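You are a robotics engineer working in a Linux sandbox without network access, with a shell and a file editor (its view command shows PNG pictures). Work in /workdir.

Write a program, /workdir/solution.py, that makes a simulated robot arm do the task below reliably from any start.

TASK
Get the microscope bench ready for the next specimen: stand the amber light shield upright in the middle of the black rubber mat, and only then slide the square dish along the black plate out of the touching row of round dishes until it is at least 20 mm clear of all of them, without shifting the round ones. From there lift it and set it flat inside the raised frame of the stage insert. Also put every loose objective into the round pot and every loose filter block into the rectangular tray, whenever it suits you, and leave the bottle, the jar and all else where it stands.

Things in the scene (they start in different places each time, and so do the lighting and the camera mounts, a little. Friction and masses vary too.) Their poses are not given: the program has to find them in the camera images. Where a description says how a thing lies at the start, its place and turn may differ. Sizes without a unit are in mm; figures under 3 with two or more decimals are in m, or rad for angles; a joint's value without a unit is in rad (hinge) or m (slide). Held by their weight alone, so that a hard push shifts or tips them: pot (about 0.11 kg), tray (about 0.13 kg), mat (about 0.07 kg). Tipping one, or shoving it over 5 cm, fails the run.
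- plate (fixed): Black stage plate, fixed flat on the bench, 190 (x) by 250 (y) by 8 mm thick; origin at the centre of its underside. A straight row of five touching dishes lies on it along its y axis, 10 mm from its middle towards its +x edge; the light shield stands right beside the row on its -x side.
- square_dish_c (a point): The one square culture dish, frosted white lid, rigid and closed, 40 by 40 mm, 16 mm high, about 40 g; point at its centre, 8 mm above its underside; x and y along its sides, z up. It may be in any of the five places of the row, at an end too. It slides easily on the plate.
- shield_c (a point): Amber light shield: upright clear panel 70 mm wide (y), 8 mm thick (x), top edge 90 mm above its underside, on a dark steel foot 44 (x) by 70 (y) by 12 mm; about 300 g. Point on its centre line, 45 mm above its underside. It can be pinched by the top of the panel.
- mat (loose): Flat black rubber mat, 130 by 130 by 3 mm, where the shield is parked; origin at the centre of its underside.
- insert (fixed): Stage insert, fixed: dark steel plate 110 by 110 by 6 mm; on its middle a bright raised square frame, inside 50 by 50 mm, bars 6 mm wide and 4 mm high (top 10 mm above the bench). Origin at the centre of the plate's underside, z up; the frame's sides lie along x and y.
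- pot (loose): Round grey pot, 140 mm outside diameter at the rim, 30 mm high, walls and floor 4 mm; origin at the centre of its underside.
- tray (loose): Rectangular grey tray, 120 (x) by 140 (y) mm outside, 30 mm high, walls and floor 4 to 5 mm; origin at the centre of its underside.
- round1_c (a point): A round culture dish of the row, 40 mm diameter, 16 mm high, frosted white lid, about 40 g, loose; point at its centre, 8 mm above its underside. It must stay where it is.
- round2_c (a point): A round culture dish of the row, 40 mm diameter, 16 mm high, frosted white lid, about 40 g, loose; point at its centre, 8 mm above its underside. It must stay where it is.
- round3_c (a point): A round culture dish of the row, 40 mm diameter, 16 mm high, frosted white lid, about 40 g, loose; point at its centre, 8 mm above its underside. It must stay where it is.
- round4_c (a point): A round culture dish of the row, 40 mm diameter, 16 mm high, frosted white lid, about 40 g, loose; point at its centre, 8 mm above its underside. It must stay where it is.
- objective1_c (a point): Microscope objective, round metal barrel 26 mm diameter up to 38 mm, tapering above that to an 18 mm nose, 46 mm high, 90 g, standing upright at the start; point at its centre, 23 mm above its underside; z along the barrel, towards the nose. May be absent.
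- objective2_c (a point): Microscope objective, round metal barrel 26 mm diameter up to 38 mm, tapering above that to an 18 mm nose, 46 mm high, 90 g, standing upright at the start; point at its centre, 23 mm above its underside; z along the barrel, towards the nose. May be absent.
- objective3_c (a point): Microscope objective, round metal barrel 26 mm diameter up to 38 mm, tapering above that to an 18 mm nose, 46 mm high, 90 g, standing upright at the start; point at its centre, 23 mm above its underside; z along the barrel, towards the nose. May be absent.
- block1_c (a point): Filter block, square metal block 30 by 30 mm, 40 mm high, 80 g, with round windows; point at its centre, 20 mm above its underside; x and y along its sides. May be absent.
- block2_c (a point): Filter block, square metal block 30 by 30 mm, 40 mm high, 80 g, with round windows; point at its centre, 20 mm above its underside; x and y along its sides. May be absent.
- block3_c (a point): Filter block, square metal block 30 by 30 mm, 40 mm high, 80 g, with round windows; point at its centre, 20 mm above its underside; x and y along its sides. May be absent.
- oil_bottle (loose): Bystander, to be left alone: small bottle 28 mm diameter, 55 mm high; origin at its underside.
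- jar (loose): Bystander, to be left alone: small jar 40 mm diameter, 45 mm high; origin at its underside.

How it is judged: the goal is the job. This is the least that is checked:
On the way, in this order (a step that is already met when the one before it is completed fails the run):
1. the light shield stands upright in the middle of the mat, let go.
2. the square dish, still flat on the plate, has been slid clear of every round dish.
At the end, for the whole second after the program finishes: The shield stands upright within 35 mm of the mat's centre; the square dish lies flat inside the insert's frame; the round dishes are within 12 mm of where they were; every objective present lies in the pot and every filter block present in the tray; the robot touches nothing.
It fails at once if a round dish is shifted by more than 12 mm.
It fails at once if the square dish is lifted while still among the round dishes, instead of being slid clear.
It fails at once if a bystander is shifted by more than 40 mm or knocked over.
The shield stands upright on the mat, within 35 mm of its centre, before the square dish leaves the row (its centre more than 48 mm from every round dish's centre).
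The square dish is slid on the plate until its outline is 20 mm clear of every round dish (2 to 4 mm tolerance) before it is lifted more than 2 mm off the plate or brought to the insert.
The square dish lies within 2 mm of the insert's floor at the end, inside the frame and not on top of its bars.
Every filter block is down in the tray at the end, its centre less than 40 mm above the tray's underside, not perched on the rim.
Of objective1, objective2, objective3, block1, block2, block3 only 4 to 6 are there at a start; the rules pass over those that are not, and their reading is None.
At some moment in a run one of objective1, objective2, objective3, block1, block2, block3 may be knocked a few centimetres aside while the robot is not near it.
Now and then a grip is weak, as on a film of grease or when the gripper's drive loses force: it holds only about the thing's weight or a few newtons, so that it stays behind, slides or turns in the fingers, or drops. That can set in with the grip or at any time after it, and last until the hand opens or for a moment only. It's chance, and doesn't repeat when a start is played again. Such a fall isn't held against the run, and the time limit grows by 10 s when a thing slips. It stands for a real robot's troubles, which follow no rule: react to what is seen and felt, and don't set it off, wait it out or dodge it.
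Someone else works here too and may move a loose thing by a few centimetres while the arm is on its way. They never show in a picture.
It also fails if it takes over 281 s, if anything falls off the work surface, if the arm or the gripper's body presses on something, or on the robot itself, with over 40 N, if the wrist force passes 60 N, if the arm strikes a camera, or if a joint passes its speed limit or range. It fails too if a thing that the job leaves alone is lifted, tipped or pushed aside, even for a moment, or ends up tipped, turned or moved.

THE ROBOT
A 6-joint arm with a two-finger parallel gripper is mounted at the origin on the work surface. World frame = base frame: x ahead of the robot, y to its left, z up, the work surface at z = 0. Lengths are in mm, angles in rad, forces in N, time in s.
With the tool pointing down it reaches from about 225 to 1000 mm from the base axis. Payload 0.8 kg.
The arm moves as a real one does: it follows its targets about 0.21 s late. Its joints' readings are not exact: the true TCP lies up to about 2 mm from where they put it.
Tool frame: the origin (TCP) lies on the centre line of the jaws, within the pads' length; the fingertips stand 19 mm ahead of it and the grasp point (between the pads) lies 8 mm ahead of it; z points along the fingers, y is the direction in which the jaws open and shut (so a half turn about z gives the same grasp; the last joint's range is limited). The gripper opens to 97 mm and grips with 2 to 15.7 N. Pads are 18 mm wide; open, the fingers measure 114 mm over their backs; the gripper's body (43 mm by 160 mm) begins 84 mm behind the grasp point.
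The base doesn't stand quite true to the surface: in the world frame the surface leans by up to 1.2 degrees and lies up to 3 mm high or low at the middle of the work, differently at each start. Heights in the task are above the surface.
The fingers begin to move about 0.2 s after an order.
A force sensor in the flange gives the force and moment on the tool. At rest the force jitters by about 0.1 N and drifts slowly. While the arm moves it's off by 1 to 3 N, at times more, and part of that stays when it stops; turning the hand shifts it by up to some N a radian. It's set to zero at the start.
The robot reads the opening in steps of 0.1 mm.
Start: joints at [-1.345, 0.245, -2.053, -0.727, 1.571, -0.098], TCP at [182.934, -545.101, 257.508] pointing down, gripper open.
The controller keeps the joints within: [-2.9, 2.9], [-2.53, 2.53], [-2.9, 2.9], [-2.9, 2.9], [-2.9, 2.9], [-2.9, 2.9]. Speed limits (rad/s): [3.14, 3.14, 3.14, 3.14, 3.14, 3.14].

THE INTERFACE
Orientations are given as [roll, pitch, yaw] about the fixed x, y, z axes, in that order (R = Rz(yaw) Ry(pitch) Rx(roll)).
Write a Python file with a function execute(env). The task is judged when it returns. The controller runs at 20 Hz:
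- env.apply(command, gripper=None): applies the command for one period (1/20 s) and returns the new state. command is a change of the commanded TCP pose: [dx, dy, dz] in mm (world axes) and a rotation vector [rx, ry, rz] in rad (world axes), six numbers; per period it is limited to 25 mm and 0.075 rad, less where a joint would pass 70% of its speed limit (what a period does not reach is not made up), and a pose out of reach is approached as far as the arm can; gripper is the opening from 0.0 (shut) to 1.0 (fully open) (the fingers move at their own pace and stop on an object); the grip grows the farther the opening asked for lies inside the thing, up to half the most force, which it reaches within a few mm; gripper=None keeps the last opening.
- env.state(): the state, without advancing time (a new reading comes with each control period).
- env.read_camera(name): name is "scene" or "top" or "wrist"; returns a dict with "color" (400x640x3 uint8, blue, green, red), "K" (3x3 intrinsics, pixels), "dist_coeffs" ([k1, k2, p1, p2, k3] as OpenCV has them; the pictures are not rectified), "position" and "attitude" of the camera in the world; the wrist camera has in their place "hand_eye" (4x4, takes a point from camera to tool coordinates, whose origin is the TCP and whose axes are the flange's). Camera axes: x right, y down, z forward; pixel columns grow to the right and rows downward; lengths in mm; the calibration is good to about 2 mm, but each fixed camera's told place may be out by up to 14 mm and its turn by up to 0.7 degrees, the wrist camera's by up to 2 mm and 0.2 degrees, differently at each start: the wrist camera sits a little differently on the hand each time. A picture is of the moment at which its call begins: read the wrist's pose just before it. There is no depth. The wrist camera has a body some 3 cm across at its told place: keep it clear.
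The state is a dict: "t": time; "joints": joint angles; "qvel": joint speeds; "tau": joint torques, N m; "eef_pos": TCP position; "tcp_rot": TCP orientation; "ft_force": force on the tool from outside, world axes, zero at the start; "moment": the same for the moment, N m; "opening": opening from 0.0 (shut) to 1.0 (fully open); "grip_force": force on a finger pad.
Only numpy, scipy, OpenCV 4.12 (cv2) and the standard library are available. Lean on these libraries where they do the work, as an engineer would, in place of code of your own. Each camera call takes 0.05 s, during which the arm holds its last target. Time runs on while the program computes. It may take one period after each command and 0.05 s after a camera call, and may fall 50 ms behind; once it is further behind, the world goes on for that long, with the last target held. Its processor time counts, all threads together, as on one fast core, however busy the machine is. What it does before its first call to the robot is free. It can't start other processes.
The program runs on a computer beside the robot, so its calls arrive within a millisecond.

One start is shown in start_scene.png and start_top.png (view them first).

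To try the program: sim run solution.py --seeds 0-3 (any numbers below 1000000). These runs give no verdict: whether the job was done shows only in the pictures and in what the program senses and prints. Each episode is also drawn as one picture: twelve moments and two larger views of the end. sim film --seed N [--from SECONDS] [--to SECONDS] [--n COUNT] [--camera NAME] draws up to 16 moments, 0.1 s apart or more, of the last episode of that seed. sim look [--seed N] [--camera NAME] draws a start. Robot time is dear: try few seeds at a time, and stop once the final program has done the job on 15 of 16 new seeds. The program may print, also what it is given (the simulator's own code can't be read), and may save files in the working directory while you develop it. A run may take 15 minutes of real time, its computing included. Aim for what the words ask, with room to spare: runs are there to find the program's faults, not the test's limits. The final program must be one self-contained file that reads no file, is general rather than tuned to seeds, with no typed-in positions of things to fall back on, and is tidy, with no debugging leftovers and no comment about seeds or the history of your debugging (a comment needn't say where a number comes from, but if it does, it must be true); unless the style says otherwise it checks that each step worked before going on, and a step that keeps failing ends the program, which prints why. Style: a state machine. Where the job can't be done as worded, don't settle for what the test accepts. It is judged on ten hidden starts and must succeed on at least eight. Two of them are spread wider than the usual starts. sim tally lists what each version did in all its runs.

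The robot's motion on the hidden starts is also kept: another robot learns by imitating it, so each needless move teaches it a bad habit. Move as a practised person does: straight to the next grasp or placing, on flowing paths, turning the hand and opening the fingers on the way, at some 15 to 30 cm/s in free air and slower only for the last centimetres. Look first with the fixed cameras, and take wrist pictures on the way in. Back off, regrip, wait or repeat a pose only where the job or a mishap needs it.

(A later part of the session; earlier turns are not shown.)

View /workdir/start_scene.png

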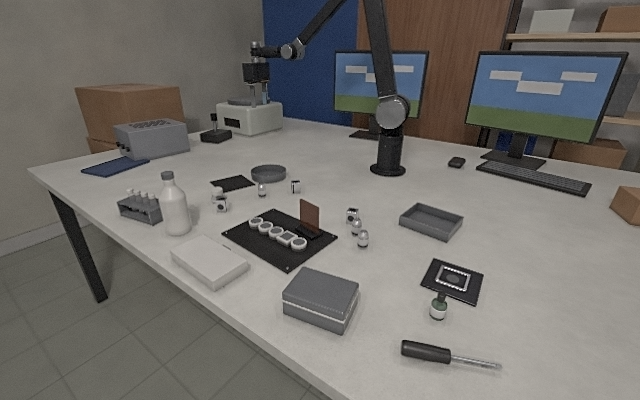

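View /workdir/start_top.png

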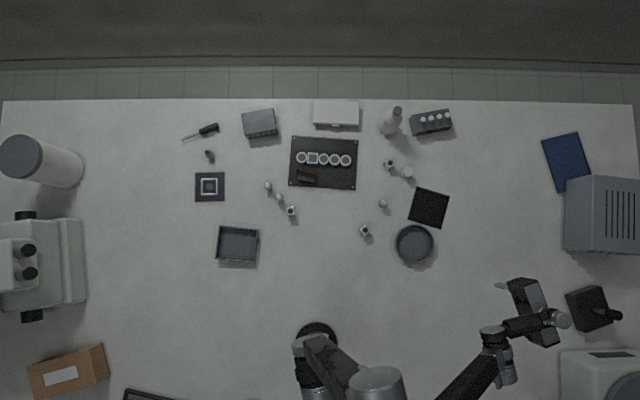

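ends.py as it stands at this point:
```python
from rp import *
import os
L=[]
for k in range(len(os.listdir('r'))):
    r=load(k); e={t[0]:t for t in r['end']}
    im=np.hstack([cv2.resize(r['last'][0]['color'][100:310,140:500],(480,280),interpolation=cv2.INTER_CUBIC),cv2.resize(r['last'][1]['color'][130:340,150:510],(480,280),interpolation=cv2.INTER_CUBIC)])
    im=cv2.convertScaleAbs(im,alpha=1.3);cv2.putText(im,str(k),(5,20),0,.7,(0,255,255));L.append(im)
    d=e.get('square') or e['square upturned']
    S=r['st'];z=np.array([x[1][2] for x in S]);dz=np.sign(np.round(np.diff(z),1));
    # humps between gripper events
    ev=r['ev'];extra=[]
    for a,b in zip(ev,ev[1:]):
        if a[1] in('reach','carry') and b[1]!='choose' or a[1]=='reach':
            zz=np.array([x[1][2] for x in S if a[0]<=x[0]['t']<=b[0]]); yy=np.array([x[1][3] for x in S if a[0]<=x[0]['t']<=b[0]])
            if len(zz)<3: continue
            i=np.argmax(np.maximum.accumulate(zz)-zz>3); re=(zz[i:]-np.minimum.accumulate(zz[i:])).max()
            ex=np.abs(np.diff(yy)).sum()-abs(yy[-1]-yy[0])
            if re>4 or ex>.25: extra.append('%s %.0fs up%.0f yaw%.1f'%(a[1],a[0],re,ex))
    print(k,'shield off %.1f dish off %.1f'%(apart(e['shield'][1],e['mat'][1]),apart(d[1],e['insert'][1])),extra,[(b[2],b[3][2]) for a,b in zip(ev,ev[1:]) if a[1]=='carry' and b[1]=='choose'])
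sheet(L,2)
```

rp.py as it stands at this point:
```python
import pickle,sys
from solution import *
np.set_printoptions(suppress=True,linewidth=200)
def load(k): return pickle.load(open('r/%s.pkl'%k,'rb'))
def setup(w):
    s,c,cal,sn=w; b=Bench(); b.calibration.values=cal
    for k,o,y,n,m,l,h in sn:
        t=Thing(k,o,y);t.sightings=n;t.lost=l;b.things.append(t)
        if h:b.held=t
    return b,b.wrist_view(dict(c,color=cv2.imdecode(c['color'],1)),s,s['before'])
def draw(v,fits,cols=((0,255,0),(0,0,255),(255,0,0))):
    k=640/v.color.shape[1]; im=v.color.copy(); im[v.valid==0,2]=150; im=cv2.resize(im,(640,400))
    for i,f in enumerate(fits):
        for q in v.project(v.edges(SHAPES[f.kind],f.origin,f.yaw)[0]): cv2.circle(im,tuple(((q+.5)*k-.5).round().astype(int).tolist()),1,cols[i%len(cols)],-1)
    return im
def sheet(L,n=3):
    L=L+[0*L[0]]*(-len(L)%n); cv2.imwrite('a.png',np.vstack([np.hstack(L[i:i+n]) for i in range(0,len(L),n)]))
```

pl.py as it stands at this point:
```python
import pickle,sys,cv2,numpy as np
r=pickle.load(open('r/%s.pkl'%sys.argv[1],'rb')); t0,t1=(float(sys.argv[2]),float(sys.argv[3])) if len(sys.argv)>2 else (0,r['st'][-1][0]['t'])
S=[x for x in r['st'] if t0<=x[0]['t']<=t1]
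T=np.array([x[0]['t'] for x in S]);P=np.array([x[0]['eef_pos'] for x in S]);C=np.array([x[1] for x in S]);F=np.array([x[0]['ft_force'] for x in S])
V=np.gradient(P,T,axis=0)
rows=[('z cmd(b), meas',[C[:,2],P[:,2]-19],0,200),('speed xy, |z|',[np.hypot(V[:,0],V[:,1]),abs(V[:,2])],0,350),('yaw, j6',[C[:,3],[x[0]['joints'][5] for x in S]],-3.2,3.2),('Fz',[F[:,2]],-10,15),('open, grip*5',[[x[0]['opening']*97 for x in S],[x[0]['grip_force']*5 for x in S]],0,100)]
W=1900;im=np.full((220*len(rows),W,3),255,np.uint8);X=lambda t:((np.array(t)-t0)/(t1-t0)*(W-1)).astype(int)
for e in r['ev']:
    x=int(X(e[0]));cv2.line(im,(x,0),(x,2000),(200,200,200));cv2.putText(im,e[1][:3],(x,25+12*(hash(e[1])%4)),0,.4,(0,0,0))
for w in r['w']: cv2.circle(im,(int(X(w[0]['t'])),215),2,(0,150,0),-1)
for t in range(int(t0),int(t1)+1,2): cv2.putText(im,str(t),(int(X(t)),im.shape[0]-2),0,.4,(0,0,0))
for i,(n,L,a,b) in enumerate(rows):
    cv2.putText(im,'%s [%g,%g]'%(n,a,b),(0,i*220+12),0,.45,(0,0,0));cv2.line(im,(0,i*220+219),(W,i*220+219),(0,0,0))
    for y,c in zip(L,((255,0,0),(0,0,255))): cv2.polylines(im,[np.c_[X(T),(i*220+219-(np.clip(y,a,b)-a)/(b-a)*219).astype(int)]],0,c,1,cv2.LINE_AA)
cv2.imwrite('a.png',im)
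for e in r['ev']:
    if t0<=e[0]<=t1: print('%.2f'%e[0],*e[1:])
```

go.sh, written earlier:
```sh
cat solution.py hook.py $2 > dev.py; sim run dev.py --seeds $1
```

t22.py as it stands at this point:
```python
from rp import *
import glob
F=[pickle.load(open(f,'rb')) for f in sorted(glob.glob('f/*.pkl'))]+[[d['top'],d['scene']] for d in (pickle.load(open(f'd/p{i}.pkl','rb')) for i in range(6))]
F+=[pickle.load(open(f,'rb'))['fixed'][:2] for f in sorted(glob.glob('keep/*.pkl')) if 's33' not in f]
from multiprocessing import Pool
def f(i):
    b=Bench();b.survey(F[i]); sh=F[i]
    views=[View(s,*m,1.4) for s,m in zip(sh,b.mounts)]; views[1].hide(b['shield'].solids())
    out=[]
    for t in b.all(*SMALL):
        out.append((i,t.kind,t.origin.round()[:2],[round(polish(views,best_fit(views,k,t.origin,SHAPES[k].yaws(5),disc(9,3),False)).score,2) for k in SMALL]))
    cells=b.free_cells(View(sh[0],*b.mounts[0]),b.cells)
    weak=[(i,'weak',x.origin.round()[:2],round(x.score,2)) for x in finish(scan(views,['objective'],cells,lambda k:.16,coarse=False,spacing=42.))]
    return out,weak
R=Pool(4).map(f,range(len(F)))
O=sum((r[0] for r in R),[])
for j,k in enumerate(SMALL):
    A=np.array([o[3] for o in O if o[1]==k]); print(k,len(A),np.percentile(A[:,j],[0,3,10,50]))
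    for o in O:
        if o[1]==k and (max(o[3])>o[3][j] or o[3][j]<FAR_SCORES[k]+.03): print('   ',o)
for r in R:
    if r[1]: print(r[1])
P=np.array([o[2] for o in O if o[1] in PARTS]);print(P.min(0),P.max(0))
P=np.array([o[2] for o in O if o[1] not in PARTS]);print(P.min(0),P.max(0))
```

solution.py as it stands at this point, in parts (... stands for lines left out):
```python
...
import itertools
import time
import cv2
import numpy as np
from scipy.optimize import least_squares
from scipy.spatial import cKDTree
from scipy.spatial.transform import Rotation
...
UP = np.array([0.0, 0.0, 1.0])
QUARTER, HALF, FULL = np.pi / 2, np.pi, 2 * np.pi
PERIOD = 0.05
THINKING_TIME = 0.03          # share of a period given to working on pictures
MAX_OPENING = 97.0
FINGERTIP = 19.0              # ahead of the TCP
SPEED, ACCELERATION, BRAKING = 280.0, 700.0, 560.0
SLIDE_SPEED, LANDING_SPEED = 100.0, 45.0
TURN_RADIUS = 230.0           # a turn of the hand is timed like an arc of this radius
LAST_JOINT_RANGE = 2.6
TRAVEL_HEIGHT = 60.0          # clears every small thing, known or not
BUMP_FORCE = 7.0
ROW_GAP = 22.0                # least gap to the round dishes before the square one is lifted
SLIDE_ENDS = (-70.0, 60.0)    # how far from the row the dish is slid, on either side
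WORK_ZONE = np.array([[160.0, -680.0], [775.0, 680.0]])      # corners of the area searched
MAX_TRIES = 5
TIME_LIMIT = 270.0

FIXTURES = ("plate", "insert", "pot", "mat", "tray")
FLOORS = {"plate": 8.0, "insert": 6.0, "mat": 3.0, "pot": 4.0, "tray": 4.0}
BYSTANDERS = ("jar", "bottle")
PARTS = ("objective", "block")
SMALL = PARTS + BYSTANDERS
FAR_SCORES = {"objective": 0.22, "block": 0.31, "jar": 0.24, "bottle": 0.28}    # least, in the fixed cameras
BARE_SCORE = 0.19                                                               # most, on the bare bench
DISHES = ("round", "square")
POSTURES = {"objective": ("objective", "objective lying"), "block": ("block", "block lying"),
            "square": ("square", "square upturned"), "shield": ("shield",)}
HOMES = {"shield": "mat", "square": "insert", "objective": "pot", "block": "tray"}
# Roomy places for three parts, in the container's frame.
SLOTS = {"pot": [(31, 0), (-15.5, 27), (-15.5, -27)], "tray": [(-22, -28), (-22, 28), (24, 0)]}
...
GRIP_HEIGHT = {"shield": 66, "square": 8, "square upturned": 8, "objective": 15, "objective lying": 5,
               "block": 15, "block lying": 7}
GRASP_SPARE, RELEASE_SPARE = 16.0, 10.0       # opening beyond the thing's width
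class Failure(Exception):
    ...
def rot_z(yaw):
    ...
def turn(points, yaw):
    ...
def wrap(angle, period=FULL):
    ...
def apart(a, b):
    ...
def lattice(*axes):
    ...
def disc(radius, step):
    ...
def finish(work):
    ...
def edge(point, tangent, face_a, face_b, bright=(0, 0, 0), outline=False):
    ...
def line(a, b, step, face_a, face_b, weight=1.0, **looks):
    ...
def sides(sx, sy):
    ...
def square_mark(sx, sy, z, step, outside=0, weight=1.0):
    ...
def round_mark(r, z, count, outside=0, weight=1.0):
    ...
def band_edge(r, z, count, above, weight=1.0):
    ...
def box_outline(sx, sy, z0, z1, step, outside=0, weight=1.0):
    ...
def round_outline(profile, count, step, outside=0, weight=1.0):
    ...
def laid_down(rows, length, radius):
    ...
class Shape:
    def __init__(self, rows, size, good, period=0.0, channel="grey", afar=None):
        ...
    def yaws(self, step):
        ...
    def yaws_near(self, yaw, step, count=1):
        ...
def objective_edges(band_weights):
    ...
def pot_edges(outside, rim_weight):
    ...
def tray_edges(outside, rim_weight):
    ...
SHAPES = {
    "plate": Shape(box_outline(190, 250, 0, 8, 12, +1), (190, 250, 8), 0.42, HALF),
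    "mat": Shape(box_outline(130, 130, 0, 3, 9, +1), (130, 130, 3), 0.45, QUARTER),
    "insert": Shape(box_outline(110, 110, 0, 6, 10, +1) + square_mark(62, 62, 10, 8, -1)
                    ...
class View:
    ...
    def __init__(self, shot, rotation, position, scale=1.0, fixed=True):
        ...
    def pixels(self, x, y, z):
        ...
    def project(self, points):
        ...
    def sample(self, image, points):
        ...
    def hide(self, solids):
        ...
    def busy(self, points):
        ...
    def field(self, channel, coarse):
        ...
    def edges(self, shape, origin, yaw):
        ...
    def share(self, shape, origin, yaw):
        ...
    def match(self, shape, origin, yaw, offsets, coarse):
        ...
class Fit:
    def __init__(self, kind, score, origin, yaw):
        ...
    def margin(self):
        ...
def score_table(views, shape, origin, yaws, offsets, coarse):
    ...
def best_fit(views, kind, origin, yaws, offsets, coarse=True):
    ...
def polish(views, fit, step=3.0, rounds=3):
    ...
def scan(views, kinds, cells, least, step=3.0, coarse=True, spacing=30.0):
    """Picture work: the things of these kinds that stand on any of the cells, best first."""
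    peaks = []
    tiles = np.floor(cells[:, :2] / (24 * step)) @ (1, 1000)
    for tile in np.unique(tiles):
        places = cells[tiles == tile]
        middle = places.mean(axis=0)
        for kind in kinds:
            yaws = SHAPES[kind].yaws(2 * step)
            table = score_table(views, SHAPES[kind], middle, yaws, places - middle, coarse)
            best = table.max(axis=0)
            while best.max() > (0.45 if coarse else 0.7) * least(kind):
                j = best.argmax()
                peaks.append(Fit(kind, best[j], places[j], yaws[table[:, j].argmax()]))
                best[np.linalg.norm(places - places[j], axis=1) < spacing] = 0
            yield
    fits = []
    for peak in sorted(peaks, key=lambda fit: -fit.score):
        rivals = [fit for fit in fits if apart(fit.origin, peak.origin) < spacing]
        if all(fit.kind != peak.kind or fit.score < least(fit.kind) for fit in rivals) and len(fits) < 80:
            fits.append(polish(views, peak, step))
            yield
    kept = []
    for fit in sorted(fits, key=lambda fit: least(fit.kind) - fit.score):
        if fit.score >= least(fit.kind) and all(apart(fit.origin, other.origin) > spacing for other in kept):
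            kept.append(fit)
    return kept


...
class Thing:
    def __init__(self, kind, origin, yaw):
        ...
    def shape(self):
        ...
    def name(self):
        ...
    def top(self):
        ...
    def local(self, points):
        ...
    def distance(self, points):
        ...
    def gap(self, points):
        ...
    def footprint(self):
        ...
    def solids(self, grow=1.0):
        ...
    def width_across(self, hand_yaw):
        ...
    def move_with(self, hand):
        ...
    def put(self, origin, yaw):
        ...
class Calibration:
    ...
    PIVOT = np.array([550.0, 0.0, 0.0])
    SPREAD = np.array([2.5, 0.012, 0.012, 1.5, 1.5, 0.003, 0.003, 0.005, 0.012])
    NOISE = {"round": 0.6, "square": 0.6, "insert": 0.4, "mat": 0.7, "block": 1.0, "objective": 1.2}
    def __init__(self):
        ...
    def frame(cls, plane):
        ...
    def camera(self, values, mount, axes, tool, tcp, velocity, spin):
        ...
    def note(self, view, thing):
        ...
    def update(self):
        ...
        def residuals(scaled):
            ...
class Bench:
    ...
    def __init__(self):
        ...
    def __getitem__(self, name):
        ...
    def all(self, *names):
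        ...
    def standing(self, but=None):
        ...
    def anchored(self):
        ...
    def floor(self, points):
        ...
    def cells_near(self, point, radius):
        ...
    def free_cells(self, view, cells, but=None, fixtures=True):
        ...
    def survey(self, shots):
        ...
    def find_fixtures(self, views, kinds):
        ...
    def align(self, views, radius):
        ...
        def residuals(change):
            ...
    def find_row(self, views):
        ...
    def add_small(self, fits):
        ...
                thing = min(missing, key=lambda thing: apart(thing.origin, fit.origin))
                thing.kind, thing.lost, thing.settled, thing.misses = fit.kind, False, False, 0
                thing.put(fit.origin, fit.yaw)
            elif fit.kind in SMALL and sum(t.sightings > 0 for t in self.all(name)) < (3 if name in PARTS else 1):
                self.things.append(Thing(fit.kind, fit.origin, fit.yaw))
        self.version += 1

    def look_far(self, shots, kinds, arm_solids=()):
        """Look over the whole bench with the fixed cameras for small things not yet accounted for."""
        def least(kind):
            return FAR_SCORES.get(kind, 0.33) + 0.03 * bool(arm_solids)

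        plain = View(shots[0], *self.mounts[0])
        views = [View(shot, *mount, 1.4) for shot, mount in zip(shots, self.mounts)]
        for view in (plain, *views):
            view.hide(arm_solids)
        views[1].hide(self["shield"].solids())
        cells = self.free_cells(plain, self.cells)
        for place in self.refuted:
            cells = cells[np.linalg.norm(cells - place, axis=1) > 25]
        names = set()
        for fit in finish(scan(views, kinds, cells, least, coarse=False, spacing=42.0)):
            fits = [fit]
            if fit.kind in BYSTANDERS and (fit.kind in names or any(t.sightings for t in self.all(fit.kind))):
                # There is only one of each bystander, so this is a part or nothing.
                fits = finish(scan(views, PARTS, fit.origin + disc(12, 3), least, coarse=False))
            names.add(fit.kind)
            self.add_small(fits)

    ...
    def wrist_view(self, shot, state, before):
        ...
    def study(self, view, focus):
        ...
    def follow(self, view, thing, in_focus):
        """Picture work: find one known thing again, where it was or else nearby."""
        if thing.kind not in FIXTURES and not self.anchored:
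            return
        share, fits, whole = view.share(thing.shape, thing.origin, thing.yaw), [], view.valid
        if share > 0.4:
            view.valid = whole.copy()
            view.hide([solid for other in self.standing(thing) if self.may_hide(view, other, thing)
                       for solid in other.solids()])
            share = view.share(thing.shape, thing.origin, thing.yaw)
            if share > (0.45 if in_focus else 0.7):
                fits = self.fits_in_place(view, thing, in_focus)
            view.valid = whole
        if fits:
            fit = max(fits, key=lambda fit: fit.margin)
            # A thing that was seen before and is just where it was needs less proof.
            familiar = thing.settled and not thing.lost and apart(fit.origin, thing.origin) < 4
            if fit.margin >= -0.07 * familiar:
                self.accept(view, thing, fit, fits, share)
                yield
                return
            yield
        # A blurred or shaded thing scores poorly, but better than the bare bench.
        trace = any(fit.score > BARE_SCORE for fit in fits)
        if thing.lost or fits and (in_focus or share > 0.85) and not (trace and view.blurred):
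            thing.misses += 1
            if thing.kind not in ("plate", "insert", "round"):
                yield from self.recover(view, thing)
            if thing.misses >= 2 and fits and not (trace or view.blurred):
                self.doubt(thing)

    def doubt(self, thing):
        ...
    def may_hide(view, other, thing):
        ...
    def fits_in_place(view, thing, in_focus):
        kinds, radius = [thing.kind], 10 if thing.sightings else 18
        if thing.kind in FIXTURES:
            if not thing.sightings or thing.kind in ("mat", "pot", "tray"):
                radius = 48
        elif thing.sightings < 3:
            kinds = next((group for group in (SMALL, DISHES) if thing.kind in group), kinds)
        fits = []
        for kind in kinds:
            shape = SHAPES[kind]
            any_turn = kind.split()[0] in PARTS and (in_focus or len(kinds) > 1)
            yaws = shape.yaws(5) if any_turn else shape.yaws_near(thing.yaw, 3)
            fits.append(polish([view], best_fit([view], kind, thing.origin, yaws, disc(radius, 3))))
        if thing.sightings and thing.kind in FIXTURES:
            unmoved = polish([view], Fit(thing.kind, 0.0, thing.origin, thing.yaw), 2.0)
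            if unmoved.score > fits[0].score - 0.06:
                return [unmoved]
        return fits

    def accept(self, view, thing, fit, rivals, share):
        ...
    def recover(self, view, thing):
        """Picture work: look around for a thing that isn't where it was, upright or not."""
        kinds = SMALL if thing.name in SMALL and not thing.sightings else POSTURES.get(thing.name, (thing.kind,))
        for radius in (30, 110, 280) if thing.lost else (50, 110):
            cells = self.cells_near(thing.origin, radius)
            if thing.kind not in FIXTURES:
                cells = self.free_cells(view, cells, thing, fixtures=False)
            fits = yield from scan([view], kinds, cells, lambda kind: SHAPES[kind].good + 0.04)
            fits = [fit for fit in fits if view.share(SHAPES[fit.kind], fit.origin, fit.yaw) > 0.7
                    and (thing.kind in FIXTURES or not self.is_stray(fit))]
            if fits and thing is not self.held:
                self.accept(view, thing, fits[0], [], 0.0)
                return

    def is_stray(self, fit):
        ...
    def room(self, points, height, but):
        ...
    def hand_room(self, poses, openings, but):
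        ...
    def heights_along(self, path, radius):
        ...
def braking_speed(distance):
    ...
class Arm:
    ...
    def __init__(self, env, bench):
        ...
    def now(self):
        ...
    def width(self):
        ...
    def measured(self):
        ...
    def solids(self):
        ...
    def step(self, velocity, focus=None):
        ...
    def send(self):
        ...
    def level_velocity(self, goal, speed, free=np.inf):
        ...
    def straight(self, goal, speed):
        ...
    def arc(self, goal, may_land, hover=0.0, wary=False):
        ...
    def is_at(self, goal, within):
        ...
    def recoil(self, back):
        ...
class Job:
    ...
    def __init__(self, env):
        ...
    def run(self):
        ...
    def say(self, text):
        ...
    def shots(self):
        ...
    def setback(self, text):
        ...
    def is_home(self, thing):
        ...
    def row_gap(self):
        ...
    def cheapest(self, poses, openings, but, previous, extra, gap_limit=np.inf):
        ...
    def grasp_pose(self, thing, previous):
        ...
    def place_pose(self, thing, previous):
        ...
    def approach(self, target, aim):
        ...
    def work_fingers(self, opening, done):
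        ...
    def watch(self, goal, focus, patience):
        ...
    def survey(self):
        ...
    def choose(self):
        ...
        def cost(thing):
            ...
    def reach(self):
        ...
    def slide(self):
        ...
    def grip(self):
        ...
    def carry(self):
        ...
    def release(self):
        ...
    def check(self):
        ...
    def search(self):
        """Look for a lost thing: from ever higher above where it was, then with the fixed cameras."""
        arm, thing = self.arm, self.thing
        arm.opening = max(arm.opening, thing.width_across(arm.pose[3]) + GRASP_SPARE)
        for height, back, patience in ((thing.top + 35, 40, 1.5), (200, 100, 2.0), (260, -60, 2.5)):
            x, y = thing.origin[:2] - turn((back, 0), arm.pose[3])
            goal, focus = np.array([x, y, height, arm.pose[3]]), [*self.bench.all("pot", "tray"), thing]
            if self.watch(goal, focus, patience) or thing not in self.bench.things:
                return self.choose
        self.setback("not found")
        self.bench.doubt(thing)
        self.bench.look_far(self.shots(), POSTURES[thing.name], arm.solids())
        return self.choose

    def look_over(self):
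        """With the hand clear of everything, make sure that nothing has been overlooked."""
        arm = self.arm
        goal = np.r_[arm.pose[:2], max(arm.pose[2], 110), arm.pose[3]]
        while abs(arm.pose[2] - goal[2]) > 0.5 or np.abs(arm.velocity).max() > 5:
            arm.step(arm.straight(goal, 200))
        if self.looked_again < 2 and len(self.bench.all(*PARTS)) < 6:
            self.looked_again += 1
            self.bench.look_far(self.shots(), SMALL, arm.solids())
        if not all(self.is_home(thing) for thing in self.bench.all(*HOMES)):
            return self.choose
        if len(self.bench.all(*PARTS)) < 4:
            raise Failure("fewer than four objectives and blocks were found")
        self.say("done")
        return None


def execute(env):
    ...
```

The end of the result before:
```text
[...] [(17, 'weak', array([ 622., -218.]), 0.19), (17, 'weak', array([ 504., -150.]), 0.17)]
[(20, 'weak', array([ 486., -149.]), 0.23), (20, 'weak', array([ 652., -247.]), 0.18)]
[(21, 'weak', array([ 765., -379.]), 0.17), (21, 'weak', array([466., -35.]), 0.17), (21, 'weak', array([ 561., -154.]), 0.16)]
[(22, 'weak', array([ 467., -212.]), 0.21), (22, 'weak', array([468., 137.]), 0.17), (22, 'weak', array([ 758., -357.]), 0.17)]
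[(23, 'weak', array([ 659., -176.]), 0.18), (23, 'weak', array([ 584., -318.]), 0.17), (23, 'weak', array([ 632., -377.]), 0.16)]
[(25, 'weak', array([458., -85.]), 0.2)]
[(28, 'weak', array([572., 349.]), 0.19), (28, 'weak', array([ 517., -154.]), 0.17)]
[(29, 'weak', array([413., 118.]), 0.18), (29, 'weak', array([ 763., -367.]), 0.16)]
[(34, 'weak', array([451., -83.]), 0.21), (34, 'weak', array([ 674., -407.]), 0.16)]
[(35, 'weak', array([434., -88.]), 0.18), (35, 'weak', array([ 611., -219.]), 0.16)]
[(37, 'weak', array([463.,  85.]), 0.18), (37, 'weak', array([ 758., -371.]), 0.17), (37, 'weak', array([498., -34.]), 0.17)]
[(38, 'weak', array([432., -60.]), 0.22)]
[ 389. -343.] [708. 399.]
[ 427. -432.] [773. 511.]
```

```bash
cd /workdir && python3 - <<'E'
s=open('solution.py').read()
def rep(a,b):
    global s
    assert s.count(a)==1,(a,s.count(a)); s=s.replace(a,b)
rep('''key=lambda fit: least(fit.kind) - fit.score):''','''key=lambda fit: -(fit.score if views[0].fixed else fit.margin)):''')
rep('''    def look_far(self, shots, kinds, arm_solids=()):''','''    def look_far(self, shots, kinds, arm_solids=(), caution=0.0):''')
rep('''0.33) + 0.03 * bool(arm_solids)''','''0.33) + caution''')
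rep('''POSTURES[thing.name], arm.solids())''','''POSTURES[thing.name], arm.solids(), 0.03)''')
rep('''        if self.looked_again < 2 and len(self.bench.all(*PARTS)) < 6:
            self.looked_again += 1
            self.bench.look_far(self.shots(), SMALL, arm.solids())
''','''        count = len(self.bench.all(*PARTS))
        if self.looked_again < 2 and count < MOST_PARTS:
            self.looked_again += 1
            self.bench.look_far(self.shots(), SMALL, arm.solids(), 0.03 if count >= FEWEST_PARTS else -0.03)
''')
rep('''        if len(self.bench.all(*PARTS)) < 4:
            raise Failure("fewer than four objectives and blocks were found")''','''        if count < FEWEST_PARTS:
            raise Failure(f"only {count} objectives and blocks were found")''')
rep('''SMALL = PARTS + BYSTANDERS
''','''FEWEST_PARTS, MOST_PARTS = 4, 6
SMALL = PARTS + BYSTANDERS
''')
rep('''        # A blurred or shaded thing scores poorly, but better than the bare bench.
        trace = any(fit.score > BARE_SCORE for fit in fits)
        if thing.lost or fits and (in_focus or share > 0.85) and not (trace and view.blurred):
            thing.misses += 1
''','''        if thing.lost or fits and (in_focus or share > 0.85):
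            # A blurred or shaded thing scores poorly, but better than the bare bench.
            trace = any(fit.score > BARE_SCORE for fit in fits)
            thing.misses += not (trace and view.blurred)
''')
rep('''        kinds = SMALL if thing.name in SMALL and not thing.sightings else POSTURES.get(thing.name, (thing.kind,))
''','''        kinds = POSTURES.get(thing.name, (thing.kind,))
''')
open('solution.py','w').write(s)
E
python3 t22.py | head -12; rm -f r/*; sh go.sh 35-42 2>&1 | grep -v "placed\|drawn"; python3 ends.py
```

View /workdir/a.png

```text
objective 94 [0.22 0.25 0.3  0.35]
    (22, 'objective', array([575., 352.]), [0.24, 0.18, 0.03, 0.13])
    (27, 'objective', array([ 422., -120.]), [0.22, 0.16, 0.08, 0.2])
block 106 [0.34   0.3815 0.41   0.48  ]
jar 33 [0.24   0.2496 0.262  0.36  ]
    (0, 'jar', array([ 656., -356.]), [0.16, 0.11, 0.24, 0.11])
    (8, 'jar', array([ 650., -339.]), [0.21, 0.16, 0.25, 0.15])
    (10, 'jar', array([ 649., -389.]), [0.16, 0.13, 0.26, 0.13])
    (11, 'jar', array([ 612., -393.]), [0.09, 0.14, 0.26, 0.16])
bottle 38 [0.3    0.3544 0.4    0.465 ]
    (27, 'bottle', array([661., 398.]), [0.24, 0.21, 0.09, 0.3])
[(0, 'weak', array([401., 102.]), 0.17)]
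seed 35: ran (55.95 s, 1.8 s of it while the program computed)
  peaks (forces smoothed over 0.04 s; joint_speed as a share of its limit): {'wrist_N': 14.24, 'joint_speed': 0.26}; upsets: ['mat was moved 22 mm at 7.2 s']
  printed:
       1.8 s  found block, block, bottle, block, objective, objective, jar, objective
      54.5 s  done
    cal [-1.65 -0.06  0.53  1.51  1.15  0.01 -0.15 -0.2  -0.04]
    [('block', 12), ('block', 23), ('bottle', 5), ('block', 23), ('objective', 37), ('objective', 29), ('jar', 14), ('objective', 14)]
    rec 3
seed 36: ran (46.16 s, 1.66 s of it while the program computed)
  peaks (forces smoothed over 0.04 s; joint_speed as a share of its limit): {'wrist_N': 6.53, 'joint_speed': 0.47}
  printed:
       1.3 s  found bottle, block, objective, block, objective, jar
      14.7 s  square: dropped
      44.2 s  done
    cal [-0.65 -0.56 -0.21  0.64  0.65  0.07 -0.34 -0.3   0.1 ]
    [('bottle', 6), ('block', 19), ('objective', 13), ('block', 16), ('objective', 23), ('jar', 22)]
    rec 1
seed 37: ran (45.16 s, 1.91 s of it while the program computed)
  peaks (forces smoothed over 0.04 s; joint_speed as a share of its limit): {'wrist_N': 14.08, 'joint_speed': 0.58}
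  printed:
       1.5 s  found block, bottle, block, jar, objective, objective
      43.2 s  done
    cal [-2.8  -0.08 -0.94  1.29  2.    0.15 -0.29 -0.35 -0.06]
    [('block', 24), ('bottle', 0), ('block', 17), ('jar', 10), ('objective', 12), ('objective', 19)]
    rec 0
seed 38: ran (49.64 s, 1.79 s of it while the program computed)
  peaks (forces smoothed over 0.04 s; joint_speed as a share of its limit): {'wrist_N': 16.89, 'joint_speed': 0.42}; upsets: ['mat was moved 34 mm at 2.1 s']
  printed:
       1.4 s  found bottle, block, block, block, objective, objective, jar
      47.7 s  done
    cal [ 0.42  0.92 -0.83  1.09  0.64  0.02 -0.12 -0.43  0.11]
    [('bottle', 13), ('block', 25), ('block', 23), ('block', 19), ('objective', 32), ('objective', 23), ('jar', 6)]
    rec 2
seed 39: ran (42.39 s, 1.89 s of it while the program computed)
  peaks (forces smoothed over 0.04 s; joint_speed as a share of its limit): {'wrist_N': 5.37, 'joint_speed': 0.47}
  printed:
       1.5 s  found block, block, bottle, objective, objective, jar
      40.4 s  done
    cal [ 0.56  0.85  0.85 -0.47  0.4  -0.01 -0.08 -0.28  0.06]
    [('block', 24), ('block', 24), ('bottle', 14), ('objective', 20), ('objective', 15), ('jar', 0)]
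    rec 4
seed 40: ran (51.08 s, 1.88 s of it while the program computed)
  peaks (forces smoothed over 0.04 s; joint_speed as a share of its limit): {'wrist_N': 15.07, 'joint_speed': 0.35}; upsets: ['block1 knocked at 20.1 s']
  printed:
       1.5 s  found block, block, bottle, objective, jar, objective
      33.8 s  block: dropped
      49.1 s  done
    cal [-2.05 -0.79 -0.66  0.31  2.01 -0.14 -0.02 -0.25  8.84]
    [('block', 21), ('block', 22), ('bottle', 13), ('objective', 14), ('jar', 7), ('objective', 24)]
    rec 7
seed 41: ran (55.18 s, 1.97 s of it while the program computed)
  peaks (forces smoothed over 0.04 s; joint_speed as a share of its limit): {'wrist_N': 9.45, 'joint_speed': 0.33}; upsets: ['mat was moved 15 mm at 7.2 s']
  printed:
       2.0 s  found block, block, block, bottle, jar, objective, objective, objective
      53.7 s  done
    cal [ 2.67  0.2  -1.05 -0.83  1.85  0.2  -0.05 -0.31  0.29]
    [('block', 23), ('block', 22), ('block', 19), ('bottle', 5), ('jar', 8), ('objective', 9), ('objective', 23), ('objective', 25)]
    rec 5
seed 42: ran (51.99 s, 1.99 s of it while the program computed)
  peaks (forces smoothed over 0.04 s; joint_speed as a share of its limit): {'wrist_N': 8.66, 'joint_speed': 0.25}; upsets: ['objective2 knocked at 34.3 s']
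  printed:
       1.6 s  found bottle, block, block, jar, objective, block, objective
      42.3 s  objective: dropped
      50.0 s  done
    cal [ 1.79  0.05  0.65  0.86  2.32  0.09 -0.26 -0.22  0.09]
    [('bottle', 8), ('block', 10), ('block', 13), ('jar', 15), ('objective', 22), ('objective', 33), ('objective', 25)]
    rec 6
8 run
0 shield off 2.4 dish off 1.6 [] []
1 shield off 0.3 dish off 2.4 [] [('square', np.float64(27.7))]
2 shield off 1.3 dish off 0.3 [] []
3 shield off 1.4 dish off 1.3 [] []
4 shield off 1.2 dish off 1.2 [] []
5 shield off 1.2 dish off 1.6 [] []
6 shield off 3.5 dish off 0.8 [] [('objective', np.float64(44.9))]
7 shield off 5.7 dish off 0.9 ['reach 28s up18 yaw0.1'] [('block', np.float64(51.8))]
```

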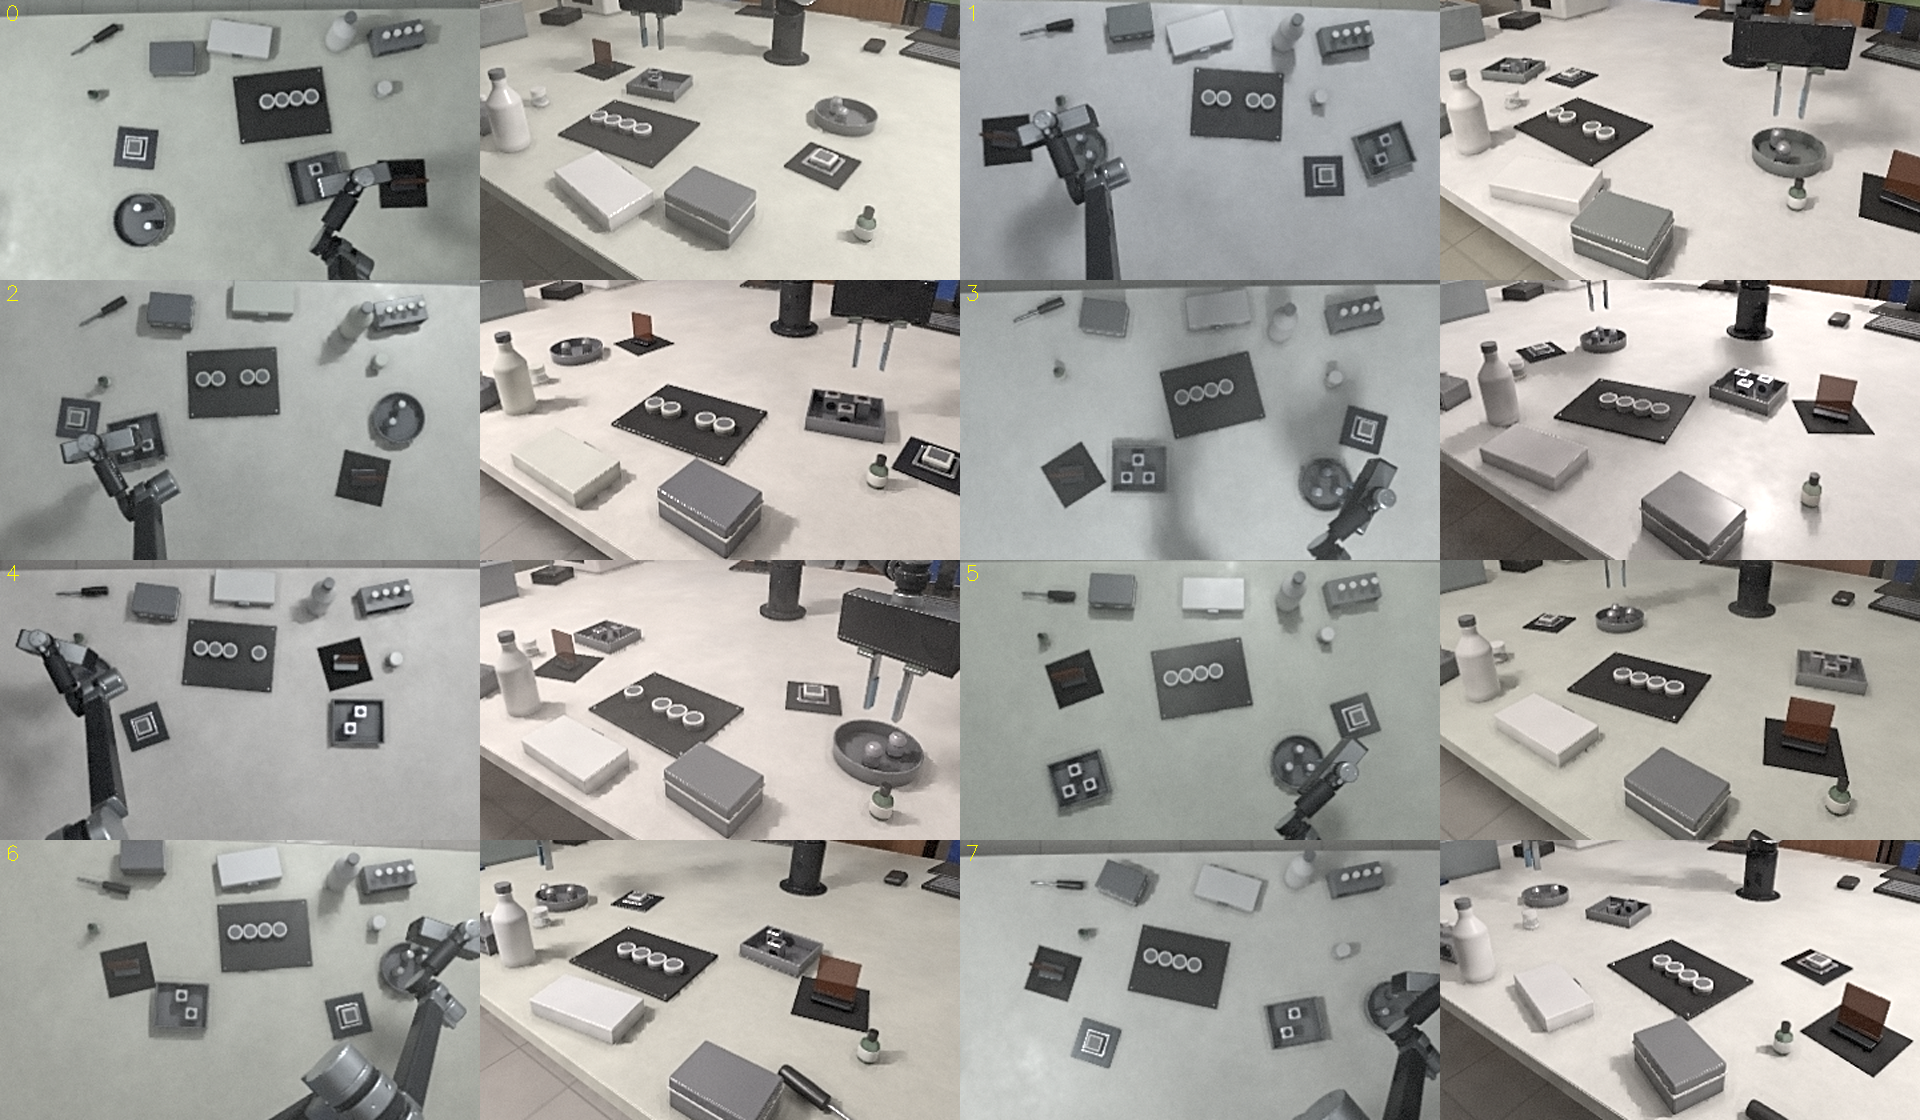

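```bash
cd /workdir && sed -i 's/if o\[1\]==k and (max/if o[1]==k and (k=="block" and o[3][1]<.39 or max/' t22.py && python3 t22.py | sed -n 4,9p; cat > pk.py <<'E'
from rp import *
import os
for k in range(len(os.listdir('r'))):
    r=load(k); ev=r['ev']; out=[]
    for a,b in zip(ev,ev[1:]):
        F=np.array([x[0]['ft_force'] for x in r['st'] if a[0]<x[0]['t']<=b[0]])
        if len(F) and np.linalg.norm(F,axis=1).max()>8: out.append('%s %s %.0fs %s'%(a[1],a[2],a[0],F[np.linalg.norm(F,axis=1).argmax()].round()))
    print(k,out)
E
python3 pk.py; python3 pl.py 7 26 38
```

```text
block 106 [0.34   0.3815 0.41   0.48  ]
    (23, 'block', array([428.,  61.]), [0.15, 0.38, 0.04, 0.17])
    (23, 'block', array([ 622., -386.]), [0.16, 0.34, 0.1, 0.06])
    (31, 'block', array([ 548., -274.]), [0.21, 0.37, 0.19, 0.18])
    (33, 'block', array([483., -34.]), [0.2, 0.36, 0.13, 0.18])
jar 33 [0.24   0.2496 0.262  0.36  ]
0 ['carry shield 6s [-5.  3. 10.]', 'release shield 9s [-4.  7. 12.]', 'carry block 25s [ 2. -4.  7.]', 'release block 28s [ 1. -4.  8.]']
1 []
2 ['carry shield 6s [-6.  7. 15.]', 'release shield 9s [-6.  6. 16.]', 'carry block 19s [-2. -0.  9.]', 'release block 23s [-2.  0.  9.]']
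3 ['carry shield 6s [-4. -5. 10.]', 'release shield 9s [-6. -6. 13.]', 'release block 28s [-0.  0. 10.]', 'carry block 31s [-1.  1.  8.]', 'release block 34s [-1.  0. 12.]', 'release objective 41s [0. 3. 8.]', 'release objective 53s [-3.  3.  7.]']
4 []
5 ['carry objective 43s [-2. -1.  8.]', 'release objective 46s [-2. -0. 10.]', 'release objective 53s [-1. -0.  8.]']
6 ['carry square 13s [-1.  1.  9.]', 'release square 16s [-1.  1.  9.]', 'carry block 36s [-3.  0.  8.]', 'release block 39s [-3.  1. 10.]']
7 ['carry shield 6s [-4. -6. 12.]', 'release shield 9s [-6. -7. 13.]', 'carry square 13s [-2. -2. 15.]', 'release square 16s [-2. -2. 17.]']
27.97 release objective [ 431.9 -473.5   19.9   -0.9] 25.7
28.27 check objective [ 431.9 -473.5   19.3   -0.9] 33.3
28.32 choose objective [ 431.9 -473.5   19.3   -0.9] 34.9
28.32 reach block [ 431.9 -473.5   19.3   -0.9] 34.9
32.82 grip block [ 4.571e+02  1.030e+02  1.720e+01 -4.000e-01] 54.0
33.32 carry block [ 4.569e+02  1.030e+02  1.600e+01 -4.000e-01] 30.3
33.82 choose block [ 4.55e+02  8.94e+01  5.18e+01 -4.00e-01] 23.2
33.82 search block [ 4.55e+02  8.94e+01  5.18e+01 -4.00e-01] 23.2
33.87 choose block [ 4.55e+02  8.25e+01  6.13e+01 -4.00e-01] 21.1
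33.87 reach block [ 4.55e+02  8.25e+01  6.13e+01 -4.00e-01] 21.1
35.82 grip block [ 4.526e+02  9.260e+01  1.710e+01 -4.000e-01] 54.0
36.27 carry block [ 4.529e+02  9.270e+01  1.600e+01 -4.000e-01] 30.5
```

```bash
cd /workdir && rm -f r/*; sh go.sh 43-46 drop.py 2>&1 | grep -v "drawn"; python3 ends.py; python3 pk.py
```

View /workdir/a.png

```text
seed 43: ran (75.45 s, 1.75 s of it while the program computed)
  peaks (forces smoothed over 0.04 s; joint_speed as a share of its limit): {'wrist_N': 10.89, 'joint_speed': 0.48}; upsets: ['block2 knocked at 33.5 s']
  printed:
       1.7 s  found bottle, block, block, block, jar, objective, objective, objective
       9.9 s  shield: placed (mat)
    DROP square 15.4 [524. 152. 103.  -2.]
      15.9 s  square: dropped
      21.0 s  square upturned: placed (insert)
      24.5 s  block: dropped
    DROP block 27.9 [579. 157. 109.  -1.]
      28.4 s  block: dropped
    DROP objective 32.9 [487. -30. 105.  -0.]
      33.4 s  objective: dropped
      39.9 s  block: placed (tray)
      46.1 s  objective lying: placed (pot)
      51.5 s  objective: placed (pot)
      57.7 s  objective: placed (pot)
      66.2 s  block lying: placed (tray)
      73.1 s  block: placed (tray)
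      73.9 s  done
    cal [ 1.93  0.39 -0.41 -0.66  0.97  0.01 -0.26 -0.37  7.53]
    [('bottle', 7), ('block', 58), ('block lying', 53), ('block', 31), ('jar', 16), ('objective lying', 57), ('objective', 27), ('objective', 24)]
    rec 3
seed 44: ran (74.56 s, 1.76 s of it while the program computed)
  peaks (forces smoothed over 0.04 s; joint_speed as a share of its limit): {'wrist_N': 7.14, 'joint_speed': 0.44}; upsets: ['block2 knocked at 41.7 s']
  printed:
       1.7 s  found block, bottle, block, jar, objective, objective, objective
       9.6 s  shield: placed (mat)
    DROP square 15.0 [554. 151. 107.  -1.]
      15.6 s  square: dropped
      20.4 s  square upturned: placed (insert)
    DROP block 23.9 [532. 394. 110.  -1.]
      24.4 s  block: dropped
      30.5 s  block lying: placed (tray)
      36.6 s  block: placed (tray)
    DROP objective 40.9 [503. -18. 152.   0.]
      41.4 s  objective: dropped
      49.8 s  objective lying: placed (pot)
      58.2 s  block: placed (tray)
      65.9 s  objective: placed (pot)
      72.2 s  objective: placed (pot)
      73.0 s  done
    cal [-1.33  0.71 -0.93  0.32  2.81  0.09  0.02 -0.32  9.78]
    [('block lying', 35), ('bottle', 11), ('block', 34), ('jar', 15), ('objective lying', 31), ('objective', 33), ('objective', 30), ('block', 12)]
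    rec 2
seed 45: ran (64.84 s, 2.59 s of it while the program computed)
  peaks (forces smoothed over 0.04 s; joint_speed as a share of its limit): {'wrist_N': 6.61, 'joint_speed': 0.43}; upsets: ['objective1 knocked at 46.2 s']
  printed:
       2.6 s  found block, block, block, bottle, objective, objective, objective, jar
       9.5 s  shield: placed (mat)
    DROP square 14.7 [ 477. -308.  109.   -2.]
      15.2 s  square: dropped
      20.8 s  square upturned: placed (insert)
    DROP objective 24.4 [ 333. -375.  105.   -2.]
      24.9 s  objective: dropped
      31.6 s  objective: placed (pot)
    DROP block 35.9 [419.  34. 146.  -1.]
      36.4 s  block: dropped
      42.8 s  block: placed (tray)
      48.1 s  block: placed (tray)
      55.1 s  objective: placed (pot)
      62.5 s  block lying: placed (tray)
      63.3 s  done
    cal [ 0.34 -0.21 -0.    1.55  1.63  0.16 -0.18 -0.29  0.01]
    [('block lying', 29), ('block', 17), ('block', 24), ('bottle', 3), ('objective', 26), ('objective', 27), ('objective lying', 27), ('jar', 4)]
    rec 0
seed 46: ran (66.47 s, 2.42 s of it while the program computed)
  peaks (forces smoothed over 0.04 s; joint_speed as a share of its limit): {'wrist_N': 14.47, 'joint_speed': 0.58}; upsets: ['block1 knocked at 59.6 s']
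  printed:
       2.4 s  found block, block, block, bottle, objective, jar, objective, objective
      10.7 s  shield: placed (mat)
    DROP square 16.5 [533. 292. 105.  -2.]
      17.0 s  square: dropped
      21.9 s  square upturned: placed (insert)
    DROP block 25.7 [440. 289. 100.  -0.]
      26.2 s  block: dropped
    DROP objective 30.0 [433. -26. 113.  -0.]
      30.5 s  objective: dropped
      37.1 s  objective lying: placed (pot)
      43.6 s  block: placed (tray)
      49.6 s  objective: placed (pot)
      55.4 s  objective: placed (pot)
      64.1 s  block: placed (tray)
      64.9 s  done
    cal [-1.12  0.4  -0.72 -0.71  1.44 -0.   -0.27 -0.22 -0.09]
    [('block', 32), ('block', 23), ('block', 24), ('bottle', 17), ('objective lying', 40), ('jar', 4), ('objective', 31), ('objective', 41)]
    rec 1
4 run
0 shield off 2.6 dish off 3.9 ['reach 16s up16 yaw0.0'] [('square', np.float64(100.5)), ('objective', np.float64(64.0)), ('block', np.float64(160.4))]
1 shield off 3.6 dish off 0.6 ['carry 59s up28 yaw0.0'] [('square', np.float64(106.9)), ('block', np.float64(62.7)), ('objective', np.float64(114.5))]
2 shield off 4.8 dish off 1.8 ['reach 43s up9 yaw0.0'] [('square', np.float64(103.1)), ('block', np.float64(108.5)), ('objective', np.float64(163.2))]
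3 shield off 1.1 dish off 7.8 ['reach 58s up30 yaw0.4', 'carry 69s up0 yaw1.9'] [('square', np.float64(104.0)), ('block', np.float64(44.6)), ('block', np.float64(110.7)), ('objective', np.float64(110.2))]
0 []
1 ['reach objective 26s [-4. -2. 18.]', 'release objective lying 37s [-2.  0.  8.]', 'release objective 55s [-1. -0.  8.]', 'carry block 59s [-0. -4.  8.]', 'release block 64s [-0. -3.  8.]']
2 ['carry shield 6s [-5.  4.  9.]', 'release shield 9s [-4.  3.  7.]', 'carry block lying 28s [-4. -1.  7.]', 'release block lying 30s [-4. -2.  7.]']
3 ['carry block 37s [-5.  1.  9.]', 'release block 40s [-5.  2. 11.]', 'release block lying 66s [-4.  0.  9.]', 'release block 73s [-5.  1.  7.]']
```

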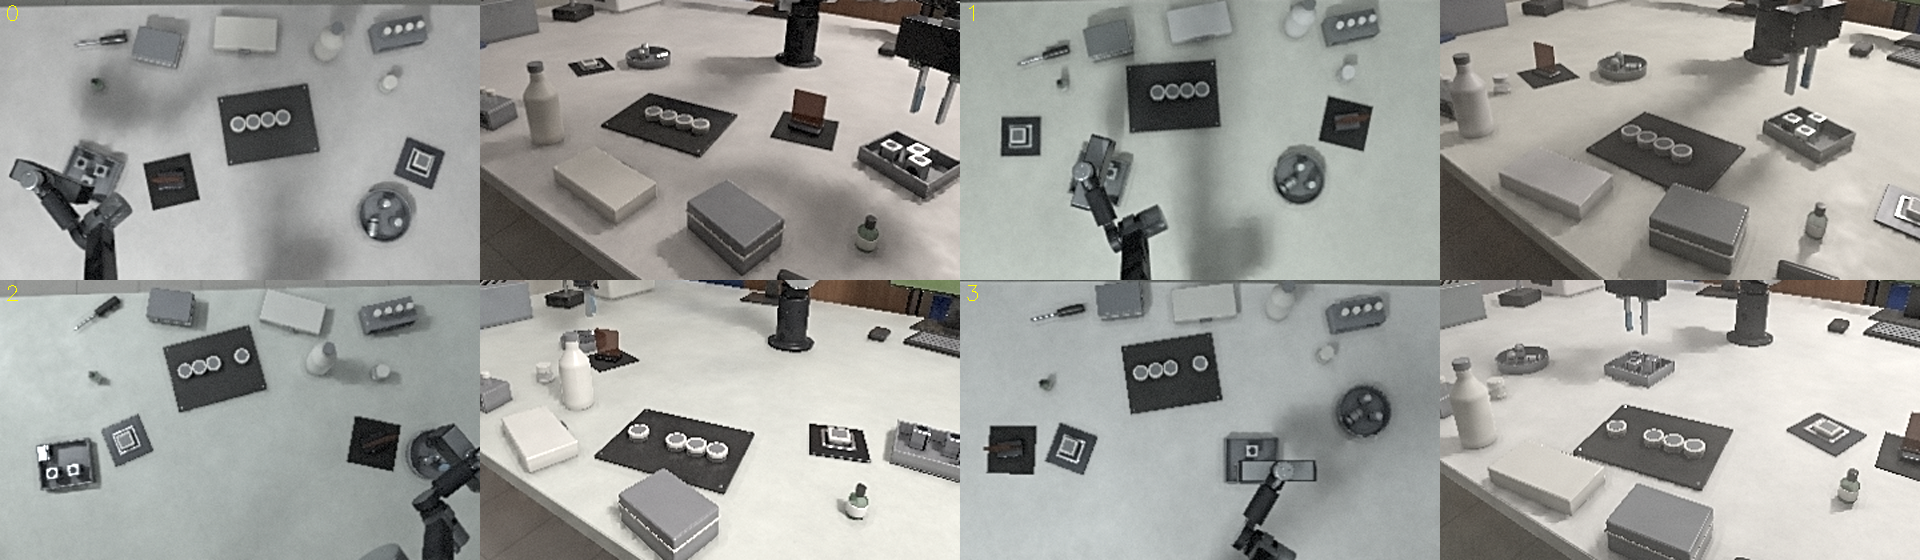

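```bash
cd /workdir && python3 - <<'E'
s=open('solution.py').read()
def rep(a,b):
    global s
    assert s.count(a)==1,(a,s.count(a)); s=s.replace(a,b)
rep('''        if thing.sightings and thing.kind in FIXTURES:
            unmoved''','''        if thing.kind == "square upturned":       # this plain outline fits a dish with its lid up too
            lid_up = polish([view], Fit("square", 0.0, fits[0].origin, fits[0].yaw))
            if lid_up.margin > 0:
                return [lid_up]
        if thing.sightings and thing.kind in FIXTURES:
            unmoved''')
open('solution.py','w').write(s)
E
cat > t23.py <<'E'
from rp import *
import glob
for k in range(4):
    r=load(k); o=[]
    for w in r['w']:
        b,v=setup(w)
        t=b.all('square')[0] if b.all('square') else None
        if t.kind!='square' and t is not b.held and v.share(t.shape,t.origin,t.yaw)>.7: f=b.fits_in_place(v,t,True)[0]; o.append((f.kind[-3:],round(f.score,2)))
    print(o[:8])
F=[pickle.load(open(f,'rb')) for f in sorted(glob.glob('f/*.pkl'))]+[pickle.load(open(f,'rb'))['fixed'][:2] for f in sorted(glob.glob('keep/*.pkl')+glob.glob('r/*'))]
from multiprocessing import Pool
def f(i):
    b=Bench();b.survey(F[i]); return [np.r_[b[k].origin[:2],np.hypot(*b[k].origin[:2]),np.degrees(b[k].yaw)] for k in FIXTURES]
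A=np.array(Pool(4).map(f,range(len(F))))
for i,k in enumerate(FIXTURES): print(k,A[:,i].min(0).round(),A[:,i].max(0).round())
E
python3 t23.py; sim --help | head -30
```

```text
[('are', 0.71), ('are', 0.77), ('are', 0.74), ('are', 0.61), ('are', 0.7), ('are', 0.73), ('are', 0.75), ('are', 0.74)]
[('are', 0.67), ('are', 0.67), ('are', 0.72), ('are', 0.69), ('are', 0.74), ('are', 0.72), ('are', 0.8), ('are', 0.78)]
[('are', 0.76), ('are', 0.71), ('are', 0.75), ('are', 0.69), ('are', 0.65), ('are', 0.65), ('are', 0.65), ('are', 0.75)]
[('are', 0.64), ('are', 0.65), ('ned', 0.55), ('are', 0.57), ('are', 0.7), ('are', 0.7), ('are', 0.73), ('are', 0.57)]
plate [ 534. -127.  542.  -14.] [671. 110. 676.  14.]
insert [ 350. -519.  429.   -3.] [558. 546. 710.  85.]
pot [ 286. -522.  424.    0.] [612. 515. 722.   0.]
mat [ 299. -525.  429.   -4.] [539. 509. 711.  86.]
tray [ 290. -488.  412.   -2.] [573. 504. 710. 176.]
usage: sim [-h] {run,look,film,tally} ...

positional arguments:
  {run,look,film,tally}

options:
  -h, --help            show this help message and exit
```

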